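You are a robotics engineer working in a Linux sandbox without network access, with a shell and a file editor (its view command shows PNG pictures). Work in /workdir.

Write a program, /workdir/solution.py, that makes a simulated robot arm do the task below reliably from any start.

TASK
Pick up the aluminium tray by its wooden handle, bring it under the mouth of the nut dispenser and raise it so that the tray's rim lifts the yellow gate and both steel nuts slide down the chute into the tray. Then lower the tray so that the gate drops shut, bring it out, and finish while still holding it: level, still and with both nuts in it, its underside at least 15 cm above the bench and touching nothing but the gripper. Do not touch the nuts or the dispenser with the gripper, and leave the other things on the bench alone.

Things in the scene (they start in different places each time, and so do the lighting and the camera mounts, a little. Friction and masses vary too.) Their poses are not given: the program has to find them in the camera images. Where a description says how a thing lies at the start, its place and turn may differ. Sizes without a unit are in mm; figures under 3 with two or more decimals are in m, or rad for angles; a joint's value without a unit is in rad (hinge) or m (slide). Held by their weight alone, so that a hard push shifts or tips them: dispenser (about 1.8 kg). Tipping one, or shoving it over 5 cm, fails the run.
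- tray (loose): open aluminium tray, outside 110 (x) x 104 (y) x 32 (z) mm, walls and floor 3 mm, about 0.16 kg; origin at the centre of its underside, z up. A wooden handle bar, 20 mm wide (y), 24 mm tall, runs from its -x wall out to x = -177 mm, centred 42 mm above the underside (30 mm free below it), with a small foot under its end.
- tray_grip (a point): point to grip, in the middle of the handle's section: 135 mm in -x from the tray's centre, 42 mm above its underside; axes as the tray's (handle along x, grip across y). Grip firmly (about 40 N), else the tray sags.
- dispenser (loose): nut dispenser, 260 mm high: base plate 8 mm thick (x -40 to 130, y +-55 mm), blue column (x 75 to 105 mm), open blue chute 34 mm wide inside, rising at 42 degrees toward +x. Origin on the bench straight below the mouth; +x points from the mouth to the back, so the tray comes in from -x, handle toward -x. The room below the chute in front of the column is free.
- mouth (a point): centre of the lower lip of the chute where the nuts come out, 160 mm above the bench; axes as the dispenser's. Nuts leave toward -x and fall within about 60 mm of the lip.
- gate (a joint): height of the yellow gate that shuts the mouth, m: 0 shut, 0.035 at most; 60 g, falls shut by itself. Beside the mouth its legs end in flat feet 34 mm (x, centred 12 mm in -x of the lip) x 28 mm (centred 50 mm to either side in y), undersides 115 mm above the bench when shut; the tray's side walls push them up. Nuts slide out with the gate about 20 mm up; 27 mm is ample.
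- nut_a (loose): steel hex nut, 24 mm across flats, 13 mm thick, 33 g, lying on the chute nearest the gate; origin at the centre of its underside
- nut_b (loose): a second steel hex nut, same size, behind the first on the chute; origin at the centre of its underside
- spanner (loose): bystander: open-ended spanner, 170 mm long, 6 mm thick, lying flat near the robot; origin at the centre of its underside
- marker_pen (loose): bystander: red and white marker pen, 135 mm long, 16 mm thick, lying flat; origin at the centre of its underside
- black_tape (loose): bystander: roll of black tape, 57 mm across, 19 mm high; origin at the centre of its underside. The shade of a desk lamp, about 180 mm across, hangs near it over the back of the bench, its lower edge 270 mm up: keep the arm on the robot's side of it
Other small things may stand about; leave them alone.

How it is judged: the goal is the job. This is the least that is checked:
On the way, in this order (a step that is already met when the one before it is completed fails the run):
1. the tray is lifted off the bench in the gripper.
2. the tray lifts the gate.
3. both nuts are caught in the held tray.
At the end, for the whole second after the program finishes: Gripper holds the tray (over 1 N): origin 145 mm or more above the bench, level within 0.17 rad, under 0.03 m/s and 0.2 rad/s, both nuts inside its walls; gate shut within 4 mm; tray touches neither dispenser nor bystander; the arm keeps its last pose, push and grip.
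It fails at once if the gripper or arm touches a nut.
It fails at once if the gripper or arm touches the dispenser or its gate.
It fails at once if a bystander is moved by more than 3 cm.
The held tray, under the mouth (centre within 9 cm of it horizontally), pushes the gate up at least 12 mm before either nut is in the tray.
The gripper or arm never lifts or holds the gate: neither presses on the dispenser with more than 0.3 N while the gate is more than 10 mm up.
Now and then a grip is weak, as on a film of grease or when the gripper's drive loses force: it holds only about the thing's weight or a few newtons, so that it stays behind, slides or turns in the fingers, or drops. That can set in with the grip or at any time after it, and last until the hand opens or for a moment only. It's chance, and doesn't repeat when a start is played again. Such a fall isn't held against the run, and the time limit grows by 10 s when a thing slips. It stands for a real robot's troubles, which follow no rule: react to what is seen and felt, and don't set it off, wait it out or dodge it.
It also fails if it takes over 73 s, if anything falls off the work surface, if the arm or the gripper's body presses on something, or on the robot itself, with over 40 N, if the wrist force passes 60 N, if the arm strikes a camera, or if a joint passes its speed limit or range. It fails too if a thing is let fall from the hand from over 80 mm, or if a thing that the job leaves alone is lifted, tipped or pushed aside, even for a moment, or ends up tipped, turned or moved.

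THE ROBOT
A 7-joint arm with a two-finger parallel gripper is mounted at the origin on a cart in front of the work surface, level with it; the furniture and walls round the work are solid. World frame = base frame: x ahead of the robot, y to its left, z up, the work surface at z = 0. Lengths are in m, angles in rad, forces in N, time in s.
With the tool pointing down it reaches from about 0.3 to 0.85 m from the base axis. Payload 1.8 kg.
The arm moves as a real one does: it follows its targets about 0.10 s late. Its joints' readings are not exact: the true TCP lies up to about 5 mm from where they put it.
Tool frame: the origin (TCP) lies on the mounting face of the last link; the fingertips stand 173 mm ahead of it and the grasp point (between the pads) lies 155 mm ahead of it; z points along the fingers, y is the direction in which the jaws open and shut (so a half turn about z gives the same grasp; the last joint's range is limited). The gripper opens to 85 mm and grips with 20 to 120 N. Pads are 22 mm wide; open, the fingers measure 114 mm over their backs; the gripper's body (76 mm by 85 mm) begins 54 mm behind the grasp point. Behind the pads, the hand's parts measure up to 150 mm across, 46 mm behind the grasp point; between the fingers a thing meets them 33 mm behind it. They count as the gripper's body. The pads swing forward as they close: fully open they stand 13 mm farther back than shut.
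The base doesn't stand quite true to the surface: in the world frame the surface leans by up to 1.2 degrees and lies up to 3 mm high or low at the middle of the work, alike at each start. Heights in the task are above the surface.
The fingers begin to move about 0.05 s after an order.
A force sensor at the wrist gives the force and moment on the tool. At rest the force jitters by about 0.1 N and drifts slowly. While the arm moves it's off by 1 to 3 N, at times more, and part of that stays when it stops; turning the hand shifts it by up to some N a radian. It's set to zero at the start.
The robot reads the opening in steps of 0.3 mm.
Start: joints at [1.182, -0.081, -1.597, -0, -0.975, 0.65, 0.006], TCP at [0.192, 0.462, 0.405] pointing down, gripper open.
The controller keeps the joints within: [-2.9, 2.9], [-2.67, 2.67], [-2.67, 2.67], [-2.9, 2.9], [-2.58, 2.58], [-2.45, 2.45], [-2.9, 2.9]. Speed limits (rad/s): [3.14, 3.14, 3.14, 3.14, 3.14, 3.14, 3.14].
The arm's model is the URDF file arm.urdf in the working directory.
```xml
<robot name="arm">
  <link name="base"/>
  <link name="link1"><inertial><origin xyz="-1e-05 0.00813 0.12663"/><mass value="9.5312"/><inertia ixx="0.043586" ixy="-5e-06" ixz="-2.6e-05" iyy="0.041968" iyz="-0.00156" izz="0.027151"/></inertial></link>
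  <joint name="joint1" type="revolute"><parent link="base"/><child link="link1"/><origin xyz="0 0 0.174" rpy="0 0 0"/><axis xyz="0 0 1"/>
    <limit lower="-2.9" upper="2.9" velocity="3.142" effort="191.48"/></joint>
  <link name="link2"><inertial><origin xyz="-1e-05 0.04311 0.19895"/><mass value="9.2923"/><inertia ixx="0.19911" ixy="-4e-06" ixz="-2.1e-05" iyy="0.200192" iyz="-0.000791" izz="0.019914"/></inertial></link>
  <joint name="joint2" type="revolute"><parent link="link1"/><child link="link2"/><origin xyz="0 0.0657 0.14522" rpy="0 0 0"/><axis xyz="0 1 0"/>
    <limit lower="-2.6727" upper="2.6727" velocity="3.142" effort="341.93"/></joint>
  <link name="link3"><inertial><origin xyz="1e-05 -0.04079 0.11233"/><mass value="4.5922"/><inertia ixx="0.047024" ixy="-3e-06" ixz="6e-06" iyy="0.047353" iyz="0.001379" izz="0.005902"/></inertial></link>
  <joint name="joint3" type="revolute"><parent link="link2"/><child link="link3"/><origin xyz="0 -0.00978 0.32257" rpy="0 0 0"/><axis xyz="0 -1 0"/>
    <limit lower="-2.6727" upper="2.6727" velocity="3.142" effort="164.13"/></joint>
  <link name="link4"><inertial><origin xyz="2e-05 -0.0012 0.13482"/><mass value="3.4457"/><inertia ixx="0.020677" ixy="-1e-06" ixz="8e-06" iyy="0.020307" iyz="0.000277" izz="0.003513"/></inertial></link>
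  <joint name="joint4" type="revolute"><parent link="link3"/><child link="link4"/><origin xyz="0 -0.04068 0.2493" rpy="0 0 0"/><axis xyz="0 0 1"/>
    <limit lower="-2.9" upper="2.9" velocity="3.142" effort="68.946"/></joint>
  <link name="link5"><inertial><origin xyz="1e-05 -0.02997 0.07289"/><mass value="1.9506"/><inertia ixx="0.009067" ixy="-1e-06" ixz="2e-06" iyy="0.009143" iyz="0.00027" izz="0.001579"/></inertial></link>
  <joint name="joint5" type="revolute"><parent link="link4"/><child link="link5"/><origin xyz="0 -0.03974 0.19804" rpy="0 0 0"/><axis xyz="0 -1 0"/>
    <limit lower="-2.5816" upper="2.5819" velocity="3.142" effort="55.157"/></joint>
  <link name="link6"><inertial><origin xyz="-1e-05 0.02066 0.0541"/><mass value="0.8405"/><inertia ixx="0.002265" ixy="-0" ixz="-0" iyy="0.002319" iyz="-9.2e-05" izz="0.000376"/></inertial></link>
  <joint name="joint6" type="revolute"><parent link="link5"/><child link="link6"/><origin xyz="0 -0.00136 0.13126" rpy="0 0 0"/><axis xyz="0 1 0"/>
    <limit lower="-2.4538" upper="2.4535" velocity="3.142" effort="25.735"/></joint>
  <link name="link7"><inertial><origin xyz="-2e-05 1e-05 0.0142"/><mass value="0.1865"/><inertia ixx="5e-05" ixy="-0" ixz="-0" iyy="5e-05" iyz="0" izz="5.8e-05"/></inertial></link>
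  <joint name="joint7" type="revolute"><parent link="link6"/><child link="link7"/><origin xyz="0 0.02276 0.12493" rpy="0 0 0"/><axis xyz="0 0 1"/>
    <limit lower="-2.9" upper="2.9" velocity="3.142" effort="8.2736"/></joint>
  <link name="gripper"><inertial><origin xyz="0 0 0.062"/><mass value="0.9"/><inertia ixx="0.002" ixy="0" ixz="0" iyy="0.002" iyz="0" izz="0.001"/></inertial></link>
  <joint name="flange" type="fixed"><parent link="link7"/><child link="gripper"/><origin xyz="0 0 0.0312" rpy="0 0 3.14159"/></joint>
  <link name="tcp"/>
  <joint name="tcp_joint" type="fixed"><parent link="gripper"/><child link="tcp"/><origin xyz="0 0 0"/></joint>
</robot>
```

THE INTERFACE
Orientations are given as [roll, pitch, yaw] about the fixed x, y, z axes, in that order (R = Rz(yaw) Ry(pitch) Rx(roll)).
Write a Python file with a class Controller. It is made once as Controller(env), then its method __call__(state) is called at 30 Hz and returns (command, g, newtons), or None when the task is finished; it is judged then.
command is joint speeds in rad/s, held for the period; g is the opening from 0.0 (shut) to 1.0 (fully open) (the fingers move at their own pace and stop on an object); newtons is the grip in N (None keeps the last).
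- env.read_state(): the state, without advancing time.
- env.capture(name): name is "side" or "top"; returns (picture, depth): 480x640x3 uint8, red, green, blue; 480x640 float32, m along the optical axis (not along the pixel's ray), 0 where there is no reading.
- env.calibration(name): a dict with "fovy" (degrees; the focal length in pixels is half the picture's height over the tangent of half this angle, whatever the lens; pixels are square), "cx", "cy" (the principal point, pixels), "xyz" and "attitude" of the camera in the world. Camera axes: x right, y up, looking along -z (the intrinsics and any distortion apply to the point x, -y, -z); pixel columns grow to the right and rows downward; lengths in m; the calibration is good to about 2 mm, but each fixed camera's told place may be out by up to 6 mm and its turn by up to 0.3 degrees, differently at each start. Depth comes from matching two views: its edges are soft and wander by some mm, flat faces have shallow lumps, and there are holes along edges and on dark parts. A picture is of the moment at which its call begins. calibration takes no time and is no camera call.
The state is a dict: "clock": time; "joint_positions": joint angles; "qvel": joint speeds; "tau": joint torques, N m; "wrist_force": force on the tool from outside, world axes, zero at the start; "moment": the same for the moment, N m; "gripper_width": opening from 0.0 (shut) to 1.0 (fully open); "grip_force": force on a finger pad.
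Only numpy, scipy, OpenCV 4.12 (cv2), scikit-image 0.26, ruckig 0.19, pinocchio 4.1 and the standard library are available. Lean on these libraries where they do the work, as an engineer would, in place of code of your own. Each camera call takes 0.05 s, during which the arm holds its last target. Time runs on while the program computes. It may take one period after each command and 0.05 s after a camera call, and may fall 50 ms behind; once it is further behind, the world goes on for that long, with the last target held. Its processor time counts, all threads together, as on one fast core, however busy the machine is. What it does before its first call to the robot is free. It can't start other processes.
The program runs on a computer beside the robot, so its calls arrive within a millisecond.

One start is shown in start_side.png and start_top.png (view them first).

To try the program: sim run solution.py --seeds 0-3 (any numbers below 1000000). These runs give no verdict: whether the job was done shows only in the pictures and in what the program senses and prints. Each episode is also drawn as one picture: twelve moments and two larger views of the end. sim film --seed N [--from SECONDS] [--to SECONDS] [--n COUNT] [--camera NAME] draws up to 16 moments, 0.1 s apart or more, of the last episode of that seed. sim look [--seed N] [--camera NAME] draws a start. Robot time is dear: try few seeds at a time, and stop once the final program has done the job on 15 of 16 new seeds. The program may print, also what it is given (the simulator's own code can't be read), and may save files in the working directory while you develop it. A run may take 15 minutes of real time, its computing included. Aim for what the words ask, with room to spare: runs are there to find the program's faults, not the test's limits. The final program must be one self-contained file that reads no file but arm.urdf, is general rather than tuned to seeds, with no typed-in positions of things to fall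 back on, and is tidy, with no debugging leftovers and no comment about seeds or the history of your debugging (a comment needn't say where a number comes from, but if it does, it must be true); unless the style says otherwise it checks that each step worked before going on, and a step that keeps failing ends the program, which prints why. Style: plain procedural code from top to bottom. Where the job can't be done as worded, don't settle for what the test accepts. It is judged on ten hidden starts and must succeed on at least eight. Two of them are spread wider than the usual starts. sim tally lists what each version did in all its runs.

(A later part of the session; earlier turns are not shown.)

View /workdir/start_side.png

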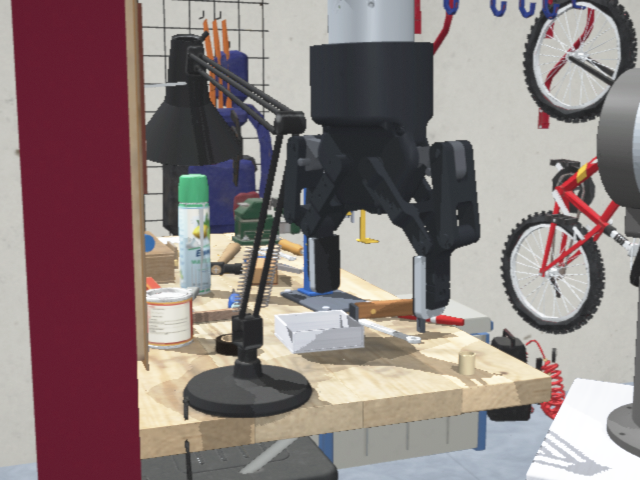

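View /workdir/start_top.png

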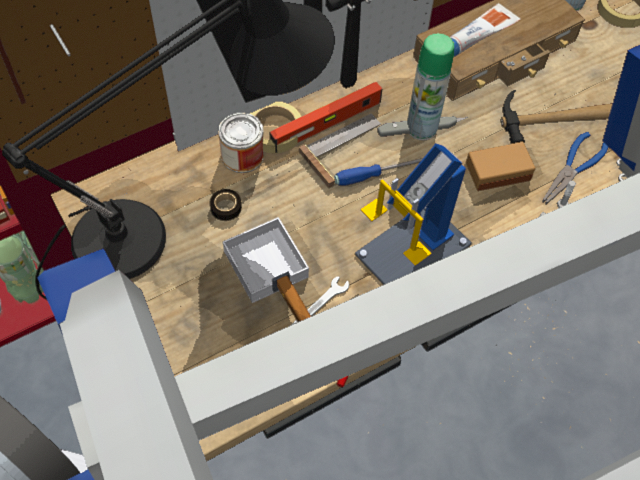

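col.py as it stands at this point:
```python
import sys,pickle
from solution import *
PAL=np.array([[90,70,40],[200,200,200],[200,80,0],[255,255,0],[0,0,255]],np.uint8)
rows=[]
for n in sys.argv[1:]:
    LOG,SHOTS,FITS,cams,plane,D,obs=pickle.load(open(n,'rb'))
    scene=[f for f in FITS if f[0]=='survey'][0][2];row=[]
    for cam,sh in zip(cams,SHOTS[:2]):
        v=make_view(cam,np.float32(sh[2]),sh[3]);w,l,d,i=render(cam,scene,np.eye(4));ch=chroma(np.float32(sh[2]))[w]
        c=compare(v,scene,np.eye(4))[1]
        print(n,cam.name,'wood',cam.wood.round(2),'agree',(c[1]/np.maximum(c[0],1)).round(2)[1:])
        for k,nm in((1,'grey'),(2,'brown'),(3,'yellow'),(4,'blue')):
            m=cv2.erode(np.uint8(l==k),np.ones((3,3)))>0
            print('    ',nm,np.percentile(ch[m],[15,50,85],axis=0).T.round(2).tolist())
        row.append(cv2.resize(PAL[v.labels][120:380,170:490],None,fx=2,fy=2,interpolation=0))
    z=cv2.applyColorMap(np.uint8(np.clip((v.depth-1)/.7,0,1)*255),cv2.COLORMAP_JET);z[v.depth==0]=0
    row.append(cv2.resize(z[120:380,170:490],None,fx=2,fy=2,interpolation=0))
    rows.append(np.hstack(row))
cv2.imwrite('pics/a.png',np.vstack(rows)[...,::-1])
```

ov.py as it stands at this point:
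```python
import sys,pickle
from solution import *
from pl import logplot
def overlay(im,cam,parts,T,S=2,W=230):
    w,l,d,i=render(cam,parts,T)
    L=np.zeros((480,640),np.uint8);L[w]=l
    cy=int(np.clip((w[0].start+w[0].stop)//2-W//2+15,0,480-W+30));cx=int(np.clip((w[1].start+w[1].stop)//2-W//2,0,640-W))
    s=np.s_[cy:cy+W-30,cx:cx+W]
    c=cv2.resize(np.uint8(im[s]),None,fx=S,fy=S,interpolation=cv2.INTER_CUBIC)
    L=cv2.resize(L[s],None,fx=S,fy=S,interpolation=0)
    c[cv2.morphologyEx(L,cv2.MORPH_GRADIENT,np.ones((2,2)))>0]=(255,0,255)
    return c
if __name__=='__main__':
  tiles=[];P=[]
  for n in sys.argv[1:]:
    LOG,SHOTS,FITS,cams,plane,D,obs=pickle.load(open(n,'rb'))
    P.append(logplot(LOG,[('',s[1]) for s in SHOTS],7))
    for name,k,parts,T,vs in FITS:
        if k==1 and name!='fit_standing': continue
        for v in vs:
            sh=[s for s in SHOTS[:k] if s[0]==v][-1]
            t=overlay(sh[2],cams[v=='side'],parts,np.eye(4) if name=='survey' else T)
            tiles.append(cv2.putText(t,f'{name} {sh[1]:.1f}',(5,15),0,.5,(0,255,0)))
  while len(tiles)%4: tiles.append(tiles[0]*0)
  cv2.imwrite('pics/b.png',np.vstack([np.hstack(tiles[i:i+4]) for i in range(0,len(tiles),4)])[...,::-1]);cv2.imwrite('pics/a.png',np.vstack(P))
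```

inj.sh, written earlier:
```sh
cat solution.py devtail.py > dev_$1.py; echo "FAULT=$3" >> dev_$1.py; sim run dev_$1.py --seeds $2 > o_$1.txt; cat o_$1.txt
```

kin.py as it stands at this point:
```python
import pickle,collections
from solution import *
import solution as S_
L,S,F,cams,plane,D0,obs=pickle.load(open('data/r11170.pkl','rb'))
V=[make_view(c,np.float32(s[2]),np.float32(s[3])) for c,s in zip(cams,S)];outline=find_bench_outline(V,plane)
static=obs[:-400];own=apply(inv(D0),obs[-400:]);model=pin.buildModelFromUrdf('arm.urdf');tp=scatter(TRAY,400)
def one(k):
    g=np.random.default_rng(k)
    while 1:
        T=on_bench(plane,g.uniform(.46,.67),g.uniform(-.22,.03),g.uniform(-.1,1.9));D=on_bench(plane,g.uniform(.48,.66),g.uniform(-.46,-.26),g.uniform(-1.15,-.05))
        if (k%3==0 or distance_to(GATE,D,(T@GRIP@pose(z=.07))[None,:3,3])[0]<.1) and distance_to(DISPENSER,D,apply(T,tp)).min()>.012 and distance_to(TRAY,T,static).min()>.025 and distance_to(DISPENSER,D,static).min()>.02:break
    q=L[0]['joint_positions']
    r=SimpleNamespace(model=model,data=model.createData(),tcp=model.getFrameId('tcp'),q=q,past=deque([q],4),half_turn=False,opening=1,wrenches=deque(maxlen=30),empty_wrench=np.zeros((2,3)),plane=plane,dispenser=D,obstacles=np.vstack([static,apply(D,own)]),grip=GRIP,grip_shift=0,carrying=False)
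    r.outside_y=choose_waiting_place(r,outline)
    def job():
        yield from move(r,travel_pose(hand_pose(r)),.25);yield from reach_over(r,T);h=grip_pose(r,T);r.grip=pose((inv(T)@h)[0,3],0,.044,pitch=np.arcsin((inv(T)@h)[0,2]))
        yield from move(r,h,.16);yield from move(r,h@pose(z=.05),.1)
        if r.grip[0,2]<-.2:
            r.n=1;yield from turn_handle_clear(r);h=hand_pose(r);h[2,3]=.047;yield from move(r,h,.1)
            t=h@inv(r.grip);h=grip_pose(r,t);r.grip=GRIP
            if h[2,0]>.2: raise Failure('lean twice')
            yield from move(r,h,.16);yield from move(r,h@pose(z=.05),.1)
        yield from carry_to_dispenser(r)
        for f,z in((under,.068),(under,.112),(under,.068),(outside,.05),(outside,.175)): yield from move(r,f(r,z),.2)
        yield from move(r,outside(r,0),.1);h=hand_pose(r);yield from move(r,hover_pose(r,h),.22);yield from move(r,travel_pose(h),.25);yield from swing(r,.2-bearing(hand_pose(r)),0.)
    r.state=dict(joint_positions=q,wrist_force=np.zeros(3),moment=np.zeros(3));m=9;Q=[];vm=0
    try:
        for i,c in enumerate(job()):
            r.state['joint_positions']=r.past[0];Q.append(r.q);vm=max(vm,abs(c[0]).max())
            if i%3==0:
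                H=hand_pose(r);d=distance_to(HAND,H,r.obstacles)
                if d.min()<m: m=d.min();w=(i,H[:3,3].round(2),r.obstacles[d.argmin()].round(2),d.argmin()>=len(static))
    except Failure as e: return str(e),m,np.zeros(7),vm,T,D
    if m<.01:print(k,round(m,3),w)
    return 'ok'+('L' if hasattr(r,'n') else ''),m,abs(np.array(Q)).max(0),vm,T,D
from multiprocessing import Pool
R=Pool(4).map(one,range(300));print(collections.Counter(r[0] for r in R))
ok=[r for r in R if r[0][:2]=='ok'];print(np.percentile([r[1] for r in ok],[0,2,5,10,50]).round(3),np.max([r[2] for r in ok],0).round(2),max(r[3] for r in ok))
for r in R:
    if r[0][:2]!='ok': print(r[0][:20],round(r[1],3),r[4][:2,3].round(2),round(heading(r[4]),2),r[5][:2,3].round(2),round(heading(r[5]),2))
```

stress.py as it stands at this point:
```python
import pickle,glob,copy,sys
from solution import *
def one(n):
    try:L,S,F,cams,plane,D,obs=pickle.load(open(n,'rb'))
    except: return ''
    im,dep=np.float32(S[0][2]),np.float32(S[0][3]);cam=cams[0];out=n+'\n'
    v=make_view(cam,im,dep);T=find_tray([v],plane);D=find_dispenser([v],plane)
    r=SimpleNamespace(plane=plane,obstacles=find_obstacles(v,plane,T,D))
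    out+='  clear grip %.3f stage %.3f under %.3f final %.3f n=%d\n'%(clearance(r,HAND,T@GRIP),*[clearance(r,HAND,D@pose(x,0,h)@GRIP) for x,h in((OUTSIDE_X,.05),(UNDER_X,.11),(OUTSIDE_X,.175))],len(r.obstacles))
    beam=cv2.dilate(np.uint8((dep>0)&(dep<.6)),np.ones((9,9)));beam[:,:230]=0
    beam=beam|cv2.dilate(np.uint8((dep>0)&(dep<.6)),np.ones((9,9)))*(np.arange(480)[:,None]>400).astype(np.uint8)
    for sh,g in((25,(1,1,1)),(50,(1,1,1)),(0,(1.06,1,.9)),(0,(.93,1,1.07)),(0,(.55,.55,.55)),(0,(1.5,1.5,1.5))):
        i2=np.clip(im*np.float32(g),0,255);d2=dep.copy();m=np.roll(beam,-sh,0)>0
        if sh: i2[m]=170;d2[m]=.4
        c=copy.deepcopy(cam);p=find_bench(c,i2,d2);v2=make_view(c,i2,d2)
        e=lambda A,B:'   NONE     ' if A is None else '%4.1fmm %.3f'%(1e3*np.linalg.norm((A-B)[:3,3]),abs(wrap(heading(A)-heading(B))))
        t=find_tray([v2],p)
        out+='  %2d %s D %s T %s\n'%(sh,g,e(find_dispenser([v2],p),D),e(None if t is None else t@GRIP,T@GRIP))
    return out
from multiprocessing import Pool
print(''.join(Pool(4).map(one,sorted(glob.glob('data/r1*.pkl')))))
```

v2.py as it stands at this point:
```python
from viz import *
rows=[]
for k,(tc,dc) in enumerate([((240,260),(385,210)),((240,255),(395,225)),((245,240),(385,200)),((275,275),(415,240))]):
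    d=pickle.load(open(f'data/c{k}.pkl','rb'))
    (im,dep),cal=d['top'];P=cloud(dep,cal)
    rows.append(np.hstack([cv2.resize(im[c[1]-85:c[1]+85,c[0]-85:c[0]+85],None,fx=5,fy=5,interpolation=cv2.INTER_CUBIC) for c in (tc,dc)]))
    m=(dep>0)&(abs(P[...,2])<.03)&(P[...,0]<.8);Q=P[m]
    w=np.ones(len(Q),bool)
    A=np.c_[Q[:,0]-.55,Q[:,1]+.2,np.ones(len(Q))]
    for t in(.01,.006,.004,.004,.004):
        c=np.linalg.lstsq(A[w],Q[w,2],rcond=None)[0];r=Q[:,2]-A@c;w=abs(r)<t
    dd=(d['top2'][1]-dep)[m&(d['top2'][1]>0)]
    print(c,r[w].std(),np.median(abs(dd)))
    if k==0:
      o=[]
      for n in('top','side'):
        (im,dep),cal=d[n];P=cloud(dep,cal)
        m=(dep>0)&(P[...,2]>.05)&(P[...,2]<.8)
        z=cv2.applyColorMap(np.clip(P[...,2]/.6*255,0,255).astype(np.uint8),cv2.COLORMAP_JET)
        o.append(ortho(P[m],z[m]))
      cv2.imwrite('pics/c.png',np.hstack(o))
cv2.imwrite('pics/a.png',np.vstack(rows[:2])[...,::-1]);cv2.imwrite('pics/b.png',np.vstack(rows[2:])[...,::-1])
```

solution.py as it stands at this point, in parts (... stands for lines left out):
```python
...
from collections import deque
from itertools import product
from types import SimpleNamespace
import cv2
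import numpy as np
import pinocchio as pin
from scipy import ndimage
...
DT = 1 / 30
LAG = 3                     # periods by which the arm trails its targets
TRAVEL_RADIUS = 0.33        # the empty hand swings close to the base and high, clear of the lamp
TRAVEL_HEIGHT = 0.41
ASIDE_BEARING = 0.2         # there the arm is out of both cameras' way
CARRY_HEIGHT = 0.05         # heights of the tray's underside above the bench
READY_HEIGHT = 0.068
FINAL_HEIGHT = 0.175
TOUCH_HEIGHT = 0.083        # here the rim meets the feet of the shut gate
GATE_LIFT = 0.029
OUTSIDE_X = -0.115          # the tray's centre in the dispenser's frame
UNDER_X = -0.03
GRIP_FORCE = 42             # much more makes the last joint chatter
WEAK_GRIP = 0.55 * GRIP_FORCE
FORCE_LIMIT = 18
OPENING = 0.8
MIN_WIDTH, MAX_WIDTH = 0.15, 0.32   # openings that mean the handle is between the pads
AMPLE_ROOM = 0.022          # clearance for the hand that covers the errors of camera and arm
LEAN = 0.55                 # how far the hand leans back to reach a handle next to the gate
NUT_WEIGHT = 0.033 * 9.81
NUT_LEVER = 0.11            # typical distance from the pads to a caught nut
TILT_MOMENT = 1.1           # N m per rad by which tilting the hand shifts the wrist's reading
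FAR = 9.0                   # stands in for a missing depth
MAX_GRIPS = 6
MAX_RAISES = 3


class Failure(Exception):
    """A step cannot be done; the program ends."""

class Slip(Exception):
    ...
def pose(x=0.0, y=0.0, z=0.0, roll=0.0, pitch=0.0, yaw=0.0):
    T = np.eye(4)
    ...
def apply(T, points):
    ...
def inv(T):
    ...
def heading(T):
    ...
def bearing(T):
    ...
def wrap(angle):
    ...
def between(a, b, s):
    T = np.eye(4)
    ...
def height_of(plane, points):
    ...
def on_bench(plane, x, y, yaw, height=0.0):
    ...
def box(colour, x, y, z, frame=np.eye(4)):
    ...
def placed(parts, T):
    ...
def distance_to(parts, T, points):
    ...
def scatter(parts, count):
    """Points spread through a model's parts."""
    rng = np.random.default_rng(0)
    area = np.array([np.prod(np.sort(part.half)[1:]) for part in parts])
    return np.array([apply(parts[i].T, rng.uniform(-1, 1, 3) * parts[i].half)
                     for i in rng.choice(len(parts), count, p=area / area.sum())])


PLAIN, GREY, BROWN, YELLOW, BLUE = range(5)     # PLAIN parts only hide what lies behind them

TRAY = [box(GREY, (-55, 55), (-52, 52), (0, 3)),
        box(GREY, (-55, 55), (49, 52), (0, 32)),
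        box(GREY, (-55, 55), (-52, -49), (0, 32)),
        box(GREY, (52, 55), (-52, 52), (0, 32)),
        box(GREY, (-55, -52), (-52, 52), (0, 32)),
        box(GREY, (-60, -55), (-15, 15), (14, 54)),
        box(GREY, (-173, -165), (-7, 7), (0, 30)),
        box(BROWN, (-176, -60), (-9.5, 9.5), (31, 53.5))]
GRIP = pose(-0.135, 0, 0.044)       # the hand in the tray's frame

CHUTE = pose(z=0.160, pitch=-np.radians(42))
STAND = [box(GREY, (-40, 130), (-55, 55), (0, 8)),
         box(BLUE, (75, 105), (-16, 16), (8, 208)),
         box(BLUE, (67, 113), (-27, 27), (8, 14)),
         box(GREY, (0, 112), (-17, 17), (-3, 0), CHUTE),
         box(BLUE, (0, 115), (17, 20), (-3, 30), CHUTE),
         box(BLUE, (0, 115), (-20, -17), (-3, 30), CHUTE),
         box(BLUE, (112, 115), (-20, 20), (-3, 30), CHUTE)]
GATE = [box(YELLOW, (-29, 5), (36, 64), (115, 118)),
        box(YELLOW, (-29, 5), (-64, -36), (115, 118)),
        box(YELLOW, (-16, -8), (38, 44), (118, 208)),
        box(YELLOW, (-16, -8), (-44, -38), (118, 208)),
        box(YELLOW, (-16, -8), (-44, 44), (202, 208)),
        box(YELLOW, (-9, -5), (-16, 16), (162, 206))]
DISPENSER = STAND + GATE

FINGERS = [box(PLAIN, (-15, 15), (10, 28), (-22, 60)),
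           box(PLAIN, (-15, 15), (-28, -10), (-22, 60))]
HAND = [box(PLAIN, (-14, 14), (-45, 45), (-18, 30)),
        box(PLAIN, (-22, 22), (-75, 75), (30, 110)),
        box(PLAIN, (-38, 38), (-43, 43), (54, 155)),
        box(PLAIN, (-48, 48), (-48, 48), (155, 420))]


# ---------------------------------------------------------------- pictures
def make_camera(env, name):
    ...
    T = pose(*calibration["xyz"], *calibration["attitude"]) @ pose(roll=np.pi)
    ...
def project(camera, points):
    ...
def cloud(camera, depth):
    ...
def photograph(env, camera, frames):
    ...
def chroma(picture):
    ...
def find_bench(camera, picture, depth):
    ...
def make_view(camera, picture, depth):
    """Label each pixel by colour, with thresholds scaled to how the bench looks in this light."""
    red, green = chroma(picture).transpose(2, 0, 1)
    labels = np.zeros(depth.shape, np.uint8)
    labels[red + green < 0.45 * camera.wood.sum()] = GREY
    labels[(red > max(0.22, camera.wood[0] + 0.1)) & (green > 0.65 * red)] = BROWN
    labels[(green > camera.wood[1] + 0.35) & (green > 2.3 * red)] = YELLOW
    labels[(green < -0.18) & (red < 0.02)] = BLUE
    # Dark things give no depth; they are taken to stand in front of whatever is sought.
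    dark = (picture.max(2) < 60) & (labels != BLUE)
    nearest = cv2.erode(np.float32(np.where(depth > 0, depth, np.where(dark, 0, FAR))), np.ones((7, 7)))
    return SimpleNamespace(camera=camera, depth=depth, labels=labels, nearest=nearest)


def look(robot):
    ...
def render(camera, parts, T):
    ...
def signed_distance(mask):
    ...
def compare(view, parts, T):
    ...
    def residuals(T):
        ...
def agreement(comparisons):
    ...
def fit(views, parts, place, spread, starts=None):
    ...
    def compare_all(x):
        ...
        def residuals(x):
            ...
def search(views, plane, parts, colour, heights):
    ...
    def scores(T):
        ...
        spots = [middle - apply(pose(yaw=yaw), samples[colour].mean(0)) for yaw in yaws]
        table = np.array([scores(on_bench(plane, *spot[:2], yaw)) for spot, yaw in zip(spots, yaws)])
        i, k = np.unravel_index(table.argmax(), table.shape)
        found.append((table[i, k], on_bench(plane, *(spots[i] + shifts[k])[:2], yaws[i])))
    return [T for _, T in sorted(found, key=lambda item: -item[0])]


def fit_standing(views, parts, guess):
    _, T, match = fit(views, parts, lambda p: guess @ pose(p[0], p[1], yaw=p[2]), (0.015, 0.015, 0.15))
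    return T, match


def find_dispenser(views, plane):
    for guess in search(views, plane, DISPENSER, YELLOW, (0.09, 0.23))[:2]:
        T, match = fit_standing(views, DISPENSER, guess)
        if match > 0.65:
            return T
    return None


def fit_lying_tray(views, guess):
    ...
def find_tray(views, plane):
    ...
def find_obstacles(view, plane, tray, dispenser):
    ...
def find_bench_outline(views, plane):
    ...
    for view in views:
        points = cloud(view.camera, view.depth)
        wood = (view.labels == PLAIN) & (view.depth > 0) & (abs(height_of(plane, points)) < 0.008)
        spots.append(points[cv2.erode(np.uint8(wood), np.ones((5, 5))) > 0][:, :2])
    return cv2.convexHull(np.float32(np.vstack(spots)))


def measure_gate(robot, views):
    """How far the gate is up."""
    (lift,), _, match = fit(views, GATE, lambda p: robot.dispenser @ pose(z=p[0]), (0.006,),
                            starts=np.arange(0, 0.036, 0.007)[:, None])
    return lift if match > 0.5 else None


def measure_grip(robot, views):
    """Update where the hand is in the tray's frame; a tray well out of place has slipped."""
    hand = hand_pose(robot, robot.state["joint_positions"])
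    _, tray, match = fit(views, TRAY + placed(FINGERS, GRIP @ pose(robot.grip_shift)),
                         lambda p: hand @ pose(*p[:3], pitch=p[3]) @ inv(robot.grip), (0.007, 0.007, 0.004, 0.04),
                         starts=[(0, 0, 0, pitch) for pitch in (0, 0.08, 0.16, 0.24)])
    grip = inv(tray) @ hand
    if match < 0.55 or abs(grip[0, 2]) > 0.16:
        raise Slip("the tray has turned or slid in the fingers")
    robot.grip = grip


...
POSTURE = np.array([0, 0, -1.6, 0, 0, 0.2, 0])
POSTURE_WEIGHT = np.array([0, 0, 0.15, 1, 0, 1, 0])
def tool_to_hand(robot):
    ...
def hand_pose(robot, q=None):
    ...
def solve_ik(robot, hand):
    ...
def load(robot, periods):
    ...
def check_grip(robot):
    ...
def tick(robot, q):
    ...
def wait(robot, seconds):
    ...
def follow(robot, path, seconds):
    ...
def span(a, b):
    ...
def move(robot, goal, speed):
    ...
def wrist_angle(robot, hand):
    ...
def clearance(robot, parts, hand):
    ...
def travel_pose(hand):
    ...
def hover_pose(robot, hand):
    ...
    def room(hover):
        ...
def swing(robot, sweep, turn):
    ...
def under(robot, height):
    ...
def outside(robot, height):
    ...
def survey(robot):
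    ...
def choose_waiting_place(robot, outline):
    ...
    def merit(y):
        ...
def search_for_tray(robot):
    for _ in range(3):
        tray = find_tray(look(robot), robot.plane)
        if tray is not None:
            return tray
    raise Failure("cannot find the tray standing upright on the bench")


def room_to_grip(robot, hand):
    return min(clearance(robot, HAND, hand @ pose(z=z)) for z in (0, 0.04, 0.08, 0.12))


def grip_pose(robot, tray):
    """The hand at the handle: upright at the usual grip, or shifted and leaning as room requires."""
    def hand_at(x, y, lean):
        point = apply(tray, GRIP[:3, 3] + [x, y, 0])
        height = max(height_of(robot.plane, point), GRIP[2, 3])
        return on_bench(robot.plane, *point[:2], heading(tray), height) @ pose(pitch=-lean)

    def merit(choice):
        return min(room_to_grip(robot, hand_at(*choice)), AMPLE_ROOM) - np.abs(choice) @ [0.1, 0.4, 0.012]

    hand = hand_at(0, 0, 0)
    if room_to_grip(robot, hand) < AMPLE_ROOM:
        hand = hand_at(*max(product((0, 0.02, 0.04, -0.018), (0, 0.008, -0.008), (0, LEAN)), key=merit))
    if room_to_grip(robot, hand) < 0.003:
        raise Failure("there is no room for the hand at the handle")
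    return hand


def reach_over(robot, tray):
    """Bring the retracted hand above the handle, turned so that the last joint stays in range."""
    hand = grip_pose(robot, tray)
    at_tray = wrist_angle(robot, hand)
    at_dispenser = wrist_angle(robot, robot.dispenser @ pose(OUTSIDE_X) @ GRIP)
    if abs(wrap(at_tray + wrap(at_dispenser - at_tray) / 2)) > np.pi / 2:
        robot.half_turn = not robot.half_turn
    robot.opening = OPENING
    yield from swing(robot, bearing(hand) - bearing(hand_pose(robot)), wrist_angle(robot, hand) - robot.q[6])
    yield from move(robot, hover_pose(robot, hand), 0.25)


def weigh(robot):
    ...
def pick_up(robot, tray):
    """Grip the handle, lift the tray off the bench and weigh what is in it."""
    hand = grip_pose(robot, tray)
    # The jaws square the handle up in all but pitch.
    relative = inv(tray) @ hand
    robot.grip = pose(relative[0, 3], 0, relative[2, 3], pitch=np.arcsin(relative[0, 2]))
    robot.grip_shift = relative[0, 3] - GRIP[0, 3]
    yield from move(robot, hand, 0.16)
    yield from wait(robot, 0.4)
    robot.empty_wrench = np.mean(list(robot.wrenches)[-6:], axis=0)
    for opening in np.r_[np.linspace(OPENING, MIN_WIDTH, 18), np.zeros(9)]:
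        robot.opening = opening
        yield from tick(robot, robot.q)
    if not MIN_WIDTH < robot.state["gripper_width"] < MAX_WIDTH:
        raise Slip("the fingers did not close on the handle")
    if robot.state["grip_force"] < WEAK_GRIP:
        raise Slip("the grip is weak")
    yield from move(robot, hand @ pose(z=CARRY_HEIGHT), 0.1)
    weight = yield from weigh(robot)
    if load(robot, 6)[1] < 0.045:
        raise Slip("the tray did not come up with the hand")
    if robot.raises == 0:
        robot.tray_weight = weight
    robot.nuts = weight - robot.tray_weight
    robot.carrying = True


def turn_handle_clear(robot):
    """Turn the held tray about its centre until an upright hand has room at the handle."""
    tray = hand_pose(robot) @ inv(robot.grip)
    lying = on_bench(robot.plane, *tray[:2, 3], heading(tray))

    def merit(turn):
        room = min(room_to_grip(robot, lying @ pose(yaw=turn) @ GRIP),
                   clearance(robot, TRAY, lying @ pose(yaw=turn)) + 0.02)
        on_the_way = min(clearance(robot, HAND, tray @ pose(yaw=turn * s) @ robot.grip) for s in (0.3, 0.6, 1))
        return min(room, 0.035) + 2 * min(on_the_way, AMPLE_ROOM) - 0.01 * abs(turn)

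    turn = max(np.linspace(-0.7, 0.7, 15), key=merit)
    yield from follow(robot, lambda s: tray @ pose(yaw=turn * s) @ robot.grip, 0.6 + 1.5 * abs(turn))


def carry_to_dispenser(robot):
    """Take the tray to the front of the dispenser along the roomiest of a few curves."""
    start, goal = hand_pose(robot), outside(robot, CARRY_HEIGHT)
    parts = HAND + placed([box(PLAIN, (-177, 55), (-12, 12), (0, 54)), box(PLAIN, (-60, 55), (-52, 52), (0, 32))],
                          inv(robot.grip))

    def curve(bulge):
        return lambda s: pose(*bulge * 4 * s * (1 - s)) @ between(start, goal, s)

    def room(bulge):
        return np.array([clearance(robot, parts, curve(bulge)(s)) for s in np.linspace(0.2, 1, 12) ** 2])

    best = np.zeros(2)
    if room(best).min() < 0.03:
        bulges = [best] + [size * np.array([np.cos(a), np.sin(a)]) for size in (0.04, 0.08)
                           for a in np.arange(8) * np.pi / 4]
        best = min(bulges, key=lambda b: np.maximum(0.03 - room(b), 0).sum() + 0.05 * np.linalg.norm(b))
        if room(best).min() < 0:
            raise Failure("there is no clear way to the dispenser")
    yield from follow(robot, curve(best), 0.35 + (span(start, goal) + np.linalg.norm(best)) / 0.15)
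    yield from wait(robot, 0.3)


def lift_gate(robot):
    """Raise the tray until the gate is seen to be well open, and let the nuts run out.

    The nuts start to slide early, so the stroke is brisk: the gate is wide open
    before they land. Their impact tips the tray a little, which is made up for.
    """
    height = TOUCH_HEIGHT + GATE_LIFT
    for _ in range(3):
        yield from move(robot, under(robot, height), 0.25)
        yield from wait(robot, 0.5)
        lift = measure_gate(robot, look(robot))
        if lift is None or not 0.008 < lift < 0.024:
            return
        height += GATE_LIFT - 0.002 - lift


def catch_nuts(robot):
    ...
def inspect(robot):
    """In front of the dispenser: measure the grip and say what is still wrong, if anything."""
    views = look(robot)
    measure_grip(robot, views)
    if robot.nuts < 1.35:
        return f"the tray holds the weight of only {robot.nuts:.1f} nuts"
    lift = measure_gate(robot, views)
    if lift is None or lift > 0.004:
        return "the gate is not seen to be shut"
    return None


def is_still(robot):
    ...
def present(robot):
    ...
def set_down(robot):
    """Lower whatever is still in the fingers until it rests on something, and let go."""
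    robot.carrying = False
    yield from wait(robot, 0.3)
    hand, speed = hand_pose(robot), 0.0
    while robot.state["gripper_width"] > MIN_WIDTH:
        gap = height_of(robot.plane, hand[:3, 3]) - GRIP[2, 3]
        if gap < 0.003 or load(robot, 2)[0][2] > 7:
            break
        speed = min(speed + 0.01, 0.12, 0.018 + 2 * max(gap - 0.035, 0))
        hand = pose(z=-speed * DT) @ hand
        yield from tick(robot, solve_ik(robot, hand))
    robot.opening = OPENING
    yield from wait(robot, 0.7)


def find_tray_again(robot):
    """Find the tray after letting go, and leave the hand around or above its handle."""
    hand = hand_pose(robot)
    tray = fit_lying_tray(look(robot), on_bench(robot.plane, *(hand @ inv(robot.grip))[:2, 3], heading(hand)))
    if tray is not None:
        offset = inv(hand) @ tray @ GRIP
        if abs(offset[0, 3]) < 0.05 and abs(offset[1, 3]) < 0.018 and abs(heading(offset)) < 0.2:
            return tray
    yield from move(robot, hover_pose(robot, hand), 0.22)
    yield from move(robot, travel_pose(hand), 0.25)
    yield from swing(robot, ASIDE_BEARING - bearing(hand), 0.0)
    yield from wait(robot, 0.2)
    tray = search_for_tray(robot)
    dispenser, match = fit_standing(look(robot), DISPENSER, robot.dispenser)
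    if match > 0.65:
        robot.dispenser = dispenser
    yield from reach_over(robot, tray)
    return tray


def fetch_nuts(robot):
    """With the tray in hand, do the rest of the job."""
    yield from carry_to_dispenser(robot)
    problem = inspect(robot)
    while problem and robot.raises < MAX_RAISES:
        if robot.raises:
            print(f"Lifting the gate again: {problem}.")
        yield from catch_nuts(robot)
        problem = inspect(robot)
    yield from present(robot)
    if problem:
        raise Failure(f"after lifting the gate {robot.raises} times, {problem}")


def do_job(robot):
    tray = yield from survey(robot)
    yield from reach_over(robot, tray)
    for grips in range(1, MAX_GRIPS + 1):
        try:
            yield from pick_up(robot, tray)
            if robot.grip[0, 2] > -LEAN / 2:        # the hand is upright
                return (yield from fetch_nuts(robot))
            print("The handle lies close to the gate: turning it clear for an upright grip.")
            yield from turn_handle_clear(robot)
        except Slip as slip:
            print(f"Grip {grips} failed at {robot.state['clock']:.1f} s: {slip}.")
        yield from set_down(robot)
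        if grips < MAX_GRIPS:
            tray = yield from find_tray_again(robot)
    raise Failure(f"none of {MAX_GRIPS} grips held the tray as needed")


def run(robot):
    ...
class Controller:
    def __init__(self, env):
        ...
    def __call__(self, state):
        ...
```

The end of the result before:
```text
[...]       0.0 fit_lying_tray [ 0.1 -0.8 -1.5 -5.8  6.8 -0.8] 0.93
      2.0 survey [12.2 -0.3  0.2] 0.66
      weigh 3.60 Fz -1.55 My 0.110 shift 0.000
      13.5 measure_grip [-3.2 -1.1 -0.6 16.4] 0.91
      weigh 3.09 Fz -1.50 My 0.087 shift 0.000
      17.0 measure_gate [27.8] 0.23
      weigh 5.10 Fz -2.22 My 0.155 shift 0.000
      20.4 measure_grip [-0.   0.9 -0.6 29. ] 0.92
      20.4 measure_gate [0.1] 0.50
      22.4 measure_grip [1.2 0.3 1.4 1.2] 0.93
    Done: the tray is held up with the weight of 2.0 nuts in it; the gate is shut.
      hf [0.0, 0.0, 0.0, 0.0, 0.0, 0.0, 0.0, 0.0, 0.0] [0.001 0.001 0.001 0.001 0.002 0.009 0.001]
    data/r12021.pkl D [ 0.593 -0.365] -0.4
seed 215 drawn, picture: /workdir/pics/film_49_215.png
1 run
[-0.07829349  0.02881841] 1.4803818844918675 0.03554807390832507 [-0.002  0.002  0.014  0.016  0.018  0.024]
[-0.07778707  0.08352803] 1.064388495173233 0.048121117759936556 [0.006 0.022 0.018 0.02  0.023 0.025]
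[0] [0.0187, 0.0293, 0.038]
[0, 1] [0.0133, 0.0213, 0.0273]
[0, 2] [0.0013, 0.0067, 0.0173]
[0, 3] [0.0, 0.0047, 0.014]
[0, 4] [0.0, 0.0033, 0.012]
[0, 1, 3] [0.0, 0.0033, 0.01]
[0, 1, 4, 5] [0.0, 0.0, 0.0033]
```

```bash
cd /workdir; python col.py data/r12021.pkl
```

View /workdir/pics/a.png

```text
data/r12021.pkl top wood [0.17 0.29] agree [0.97 0.95 0.87 0.86]
     grey [[0.0, 0.01, 0.02], [-0.05, 0.02, 0.04]]
     brown [[0.41, 0.41, 0.42], [0.71, 0.74, 0.77]]
     yellow [[0.21, 0.28, 0.3], [3.65, 4.11, 4.61]]
     blue [[-0.86, -0.75, -0.53], [-0.58, -0.54, -0.48]]
data/r12021.pkl side wood [0.12 0.17] agree [0.99 1.   1.   0.84]
     grey [[0.01, 0.02, 0.05], [0.0, 0.01, 0.02]]
     brown [[0.23, 0.26, 0.3], [0.25, 0.28, 0.34]]
     yellow [[0.17, 0.18, 0.19], [0.39, 0.42, 0.48]]
     blue [[-0.24, -0.17, -0.05], [-0.37, -0.33, -0.18]]
```

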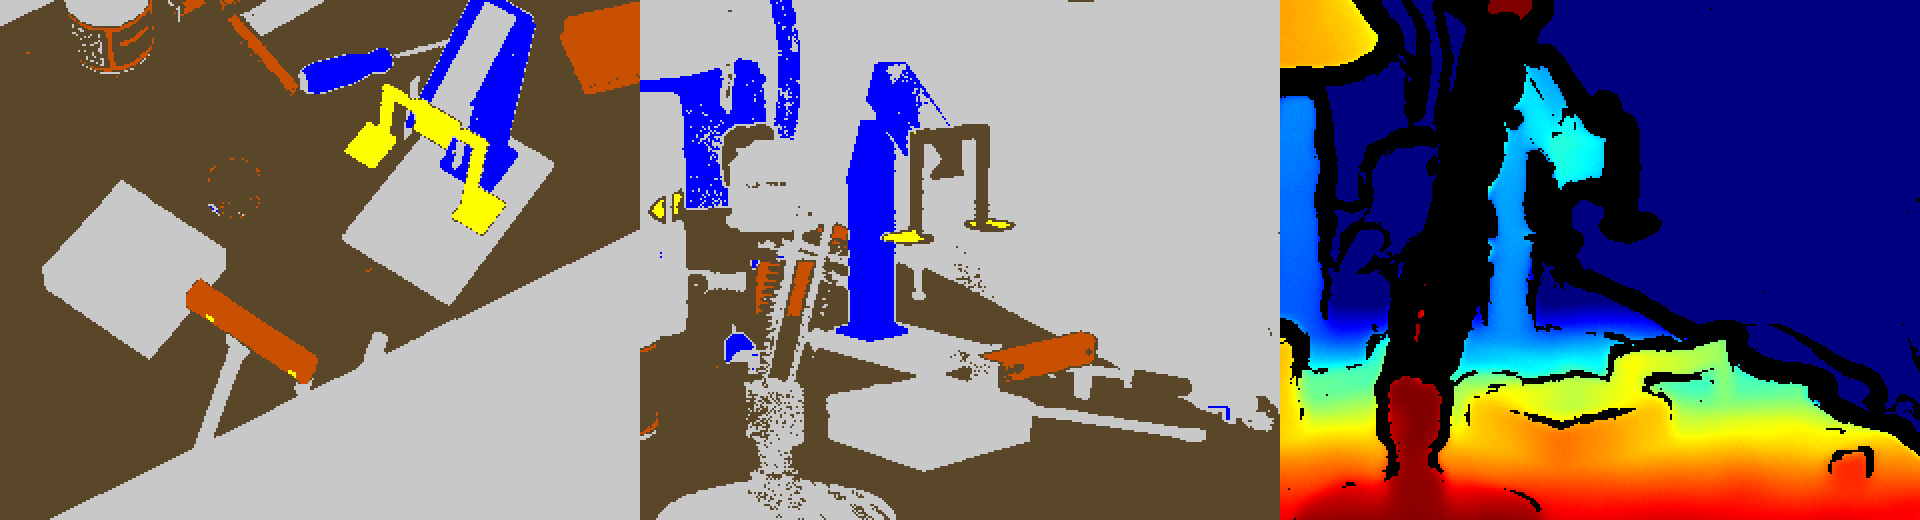

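```bash
cd /workdir; cp solution.py lean_version.py; python - <<'E'
s=open('solution.py').read()
def rep(a,b):
    global s
    assert s.count(a)==1,a
    s=s.replace(a,b)
def sect(a,b,t):
    global s
    i=s.index(a);j=s.index(b,i);s=s[:i]+t+s[j:]
sect("LEAN = 0.55","NUT_WEIGHT =","LEAN = 0.4                  # how far the hand leans sideways to reach a handle next to the gate\n")
rep("MAX_GRIPS = 6","MAX_GRIPS = 5")
rep("OPENING = 0.8\n","")
rep("0.15, 0.32   #","0.15, 0.4    #")
rep("    robot.opening = OPENING\n    yield from swing","    yield from swing")
rep("np.linspace(OPENING, MIN_WIDTH, 18)","np.linspace(1, MIN_WIDTH, 22)")
rep("    robot.opening = OPENING\n    yield from wait(robot, 0.7)","    robot.opening = 1.0\n    yield from wait(robot, 0.8)")
rep("(-14, 14), (-45, 45), (-18, 30)","(-14, 14), (-57, 57), (-8, 30)")
sect("def room_to_grip","def reach_over",'''def grip_pose(robot, tray):
    """The hand at the handle: upright at the usual grip, or shifted and leaning as room requires.

    The jaws of a leaning hand square the tray up as it leaves the bench.
    """
    def hand_at(x, y, lean):
        point = apply(tray, GRIP[:3, 3] + [x, y, 0])
        height = max(height_of(robot.plane, point), GRIP[2, 3])
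        return on_bench(robot.plane, *point[:2], heading(tray), height) @ pose(roll=lean)

    def room(hand):
        return min(clearance(robot, HAND, hand @ pose(z=z)) for z in (0, 0.04, 0.08, 0.12))

    def merit(choice):
        return min(room(hand_at(*choice)), AMPLE_ROOM) - np.abs(choice) @ [0.1, 0.4, 0.015]

    hand = hand_at(0, 0, 0)
    if room(hand) < AMPLE_ROOM:
        hand = hand_at(*max(product((0, 0.02, 0.04, -0.018), (0, 0.01, -0.01), (0, LEAN, -LEAN)), key=merit))
    if room(hand) < 0.003:
        raise Failure("there is no room for the hand at the handle")
    return hand


''')
sect("def turn_handle_clear","def carry_to_dispenser","")
sect("            if robot.grip[0, 2] > -LEAN","        except Slip","            yield from fetch_nuts(robot)\n            return\n")
rep("held the tray as needed","held the tray")
rep("max(0.22, camera.wood[0] + 0.1)","max(0.2, camera.wood[0] + 0.09)")
rep("labels[(green > camera.wood[1] + 0.35) & (green > 2.3 * red)] = YELLOW","labels[(green > max(0.3, 2 * camera.wood[1])) & (green > np.where(red < 0.25, 1.8, 2.4) * red)] = YELLOW")
rep("lift if match > 0.5 else","lift if match > 0.4 else")
open('solution.py','w').write(s)
k=open('kin.py').read()
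i=k.index("        if r.grip[0,2]<-.2");j=k.index("        yield from carry");k=k[:i]+"        if abs(h[2,1])>.2: r.n=1\n"+k[j:]
open('kin.py','w').write(k)
E
cat > replay.py <<'E'
import pickle,glob
from solution import *
for n in sorted(glob.glob('data/r1*.pkl')):
    try:L,S,F,cams,plane,D,obs=pickle.load(open(n,'rb'))
    except: continue
    o=[]
    for name,k,parts,T,vs in F:
        if name in('survey','measure_gate','measure_grip') or k==1 and name=='fit_standing':
            V=[make_view(cams[v=='side'],*[np.float32(a) for a in [s for s in S[:k] if s[0]==v][-1][2:4]]) for v in vs]
            o.append(name[-4:]+' %.2f'%agreement([compare(v,parts,np.eye(4) if name=='survey' else T) for v in V]))
    print(n[5:11],' '.join(o[:10]))
E
python replay.py; OMP_NUM_THREADS=1 python kin.py | tail -12; OMP_NUM_THREADS=1 python stress.py | grep -E "NONE|[0-9]{2}\.[0-9]mm|[3-9]\.[0-9]mm"; bash inj.sh a 208 None;  sim film --seed 208 --from 8 --to 12 --n 6 --camera side; a=$(ls -t pics | head -1); python ov.py data/r10405.pkl; python - <<E
import cv2,numpy as np
a=cv2.imread('pics/$a')
T=[cv2.resize(a[i//3*300:,i%3*400:][100:260,130:330],None,fx=3,fy=3,interpolation=cv2.INTER_CUBIC) for i in range(6)]
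cv2.imwrite('pics/c.png',np.vstack([np.hstack(T[:3]),np.hstack(T[3:]),cv2.imread('pics/a.png')]))
E
```

View /workdir/pics/c.png

```text
r10405 ding 0.92 ding 0.95 rvey 0.88
r10824 ding 0.89 ding 0.94 rvey 0.87 grip 0.89 gate 0.81 gate 0.81 gate 0.84 grip 0.92 grip 0.92
r10911 ding 0.91 ding 0.96 rvey 0.87 grip 0.84 gate 0.88 grip 0.83 gate 0.87 grip 0.80
r11005 ding 0.93 ding 0.94 rvey 0.89 grip 0.92 gate 0.86 grip 0.91 gate 0.85 grip 0.93
r11170 ding 0.90 ding 0.94 rvey 0.88 grip 0.91 gate 0.88 grip 0.89 gate 0.84 grip 0.88 gate 0.84 grip 0.92
r12021 ding 0.91 ding 0.94 rvey 0.84 grip 0.92 gate 0.78 grip 0.92 gate 0.80 grip 0.93
r12115 ding 0.92 ding 0.95 rvey 0.86 grip 0.93 gate 0.87 gate 0.90 grip 0.93 gate 0.87 grip 0.93
r12407 ding 0.90 ding 0.95 rvey 0.88 grip 0.90 gate 0.78 gate 0.78 grip 0.92 gate 0.82 grip 0.87
r12599 ding 0.90 ding 0.97 rvey 0.89 grip 0.91 gate 0.83 gate 0.84 gate 0.84 grip 0.90 gate 0.83 gate 0.84
r12918 ding 0.90 ding 0.96 rvey 0.89 grip 0.93 gate 0.88 grip 0.93 gate 0.86 grip 0.94
r13032 ding 0.87 ding 0.91 rvey 0.86 grip 0.88 gate 0.86 gate 0.85 grip 0.92 gate 0.86 grip 0.92
r13291 ding 0.91 ding 0.93 rvey 0.88 grip 0.91
r13377 ding 0.90 ding 0.95 rvey 0.90
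r13408 ding 0.90 ding 0.95 rvey 0.89 grip 0.92 grip 0.90 gate 0.77 gate 0.78 grip 0.89 gate 0.84 grip 0.92
r13618 ding 0.91 ding 0.95 rvey 0.87 grip 0.93 gate 0.87 gate 0.88 grip 0.92 gate 0.85 grip 0.93
277 0.009 (198, array([ 0.5 , -0.23,  0.04]), array([ 0.52, -0.29,  0.12]), np.True_)
284 0.009 (216, array([ 0.62, -0.18,  0.05]), array([ 0.54, -0.25,  0.18]), np.True_)
Counter({'ok': 247, 'okL': 45, 'there is no room for the hand at the handle': 4, 'there is no clear way to the dispenser': 2, "the next pose is out of the arm's reach": 2})
[0.004 0.011 0.018 0.02  0.031] [1.19 0.81 2.41 0.44 1.8  0.65 2.83] 1.736858543022357
there is no clear wa 0.017 [ 0.63 -0.18] 1.83 [ 0.5  -0.31] -0.54
there is no room for 0.258 [ 0.63 -0.19] 0.52 [ 0.54 -0.34] -0.48
there is no clear wa 0.007 [ 0.61 -0.13] 1.74 [ 0.52 -0.29] -0.73
the next pose is out 0.026 [ 0.51 -0.06] 1.8 [ 0.62 -0.26] -1.14
there is no room for 0.258 [ 0.5  -0.21] 1.47 [ 0.56 -0.34] -1.06
the next pose is out 0.039 [ 0.46 -0.04] 1.87 [ 0.56 -0.26] -1.14
there is no room for 0.258 [ 0.53 -0.2 ] 1.52 [ 0.61 -0.3 ] -0.95
there is no room for 0.258 [ 0.63 -0.18] 0.22 [ 0.48 -0.31] -0.66
seed 208: ran (34.1 s, 1.8 s of it while the program computed)
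  peaks (forces smoothed over 0.04 s; joint_speed as a share of its limit): {'wrist_N': 9.47, 'joint_speed': 0.44}
  printed:
      0.0 fit_standing [ 4.   2.1 -5.5] 0.92
      0.0 fit_standing [ 0.8  5.4 34.7] 0.95
      0.0 fit_lying_tray [  0.1  -0.5   0.4 -25.9  -8.2   3.8] 0.96
      2.1 survey [-0.1  1.8  1.7] 0.89
      weigh 3.72 Fz -1.45 My 0.121 shift -0.018
      15.1 measure_grip [ -1.3   6.    0.4 -10.7] 0.80
      weigh 6.48 Fz -1.62 My 0.253 shift -0.018
      18.5 measure_gate [-0.8] 0.80
      weigh 8.71 Fz -2.24 My 0.338 shift -0.018
    Grip 1 failed at 20.8 s: the hand no longer bears the tray's weight.
      24.5 fit_standing [ 5.2 -6.4  4.1] 0.87
      24.5 fit_lying_tray [  0.   -1.    6.6  10.5 -45.   -9.3] 0.93
      weigh 6.61 Fz -2.14 My 0.235 shift 0.000
      30.3 measure_grip [-0.3 -0.6  0.9  1.7] 0.93
      30.3 measure_gate [-1.2] 0.84
      32.3 measure_grip [ 0.6  0.4 -1.  -1.4] 0.94
    Done: the tray is held up with the weight of 2.9 nuts in it; the gate is shut.
      hf [0.0, 0.0, 0.0, 0.01, 0.03, 0.01, 0.01, 0.06, 0.07, 0.0, 0.0, 0.0, 0.02, 0.02, 0.02, 0.02, 0.03, 0.03, 0.04] [0.001 0.001 0.001 0.001 0.002 0.001 0.04 ]
    data/r10405.pkl D [ 0.591 -0.35 ] -0.4
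seed 208 drawn, picture: /workdir/pics/film_50_208.png
1 run
picture: /workdir/pics/part_9_208.png
```

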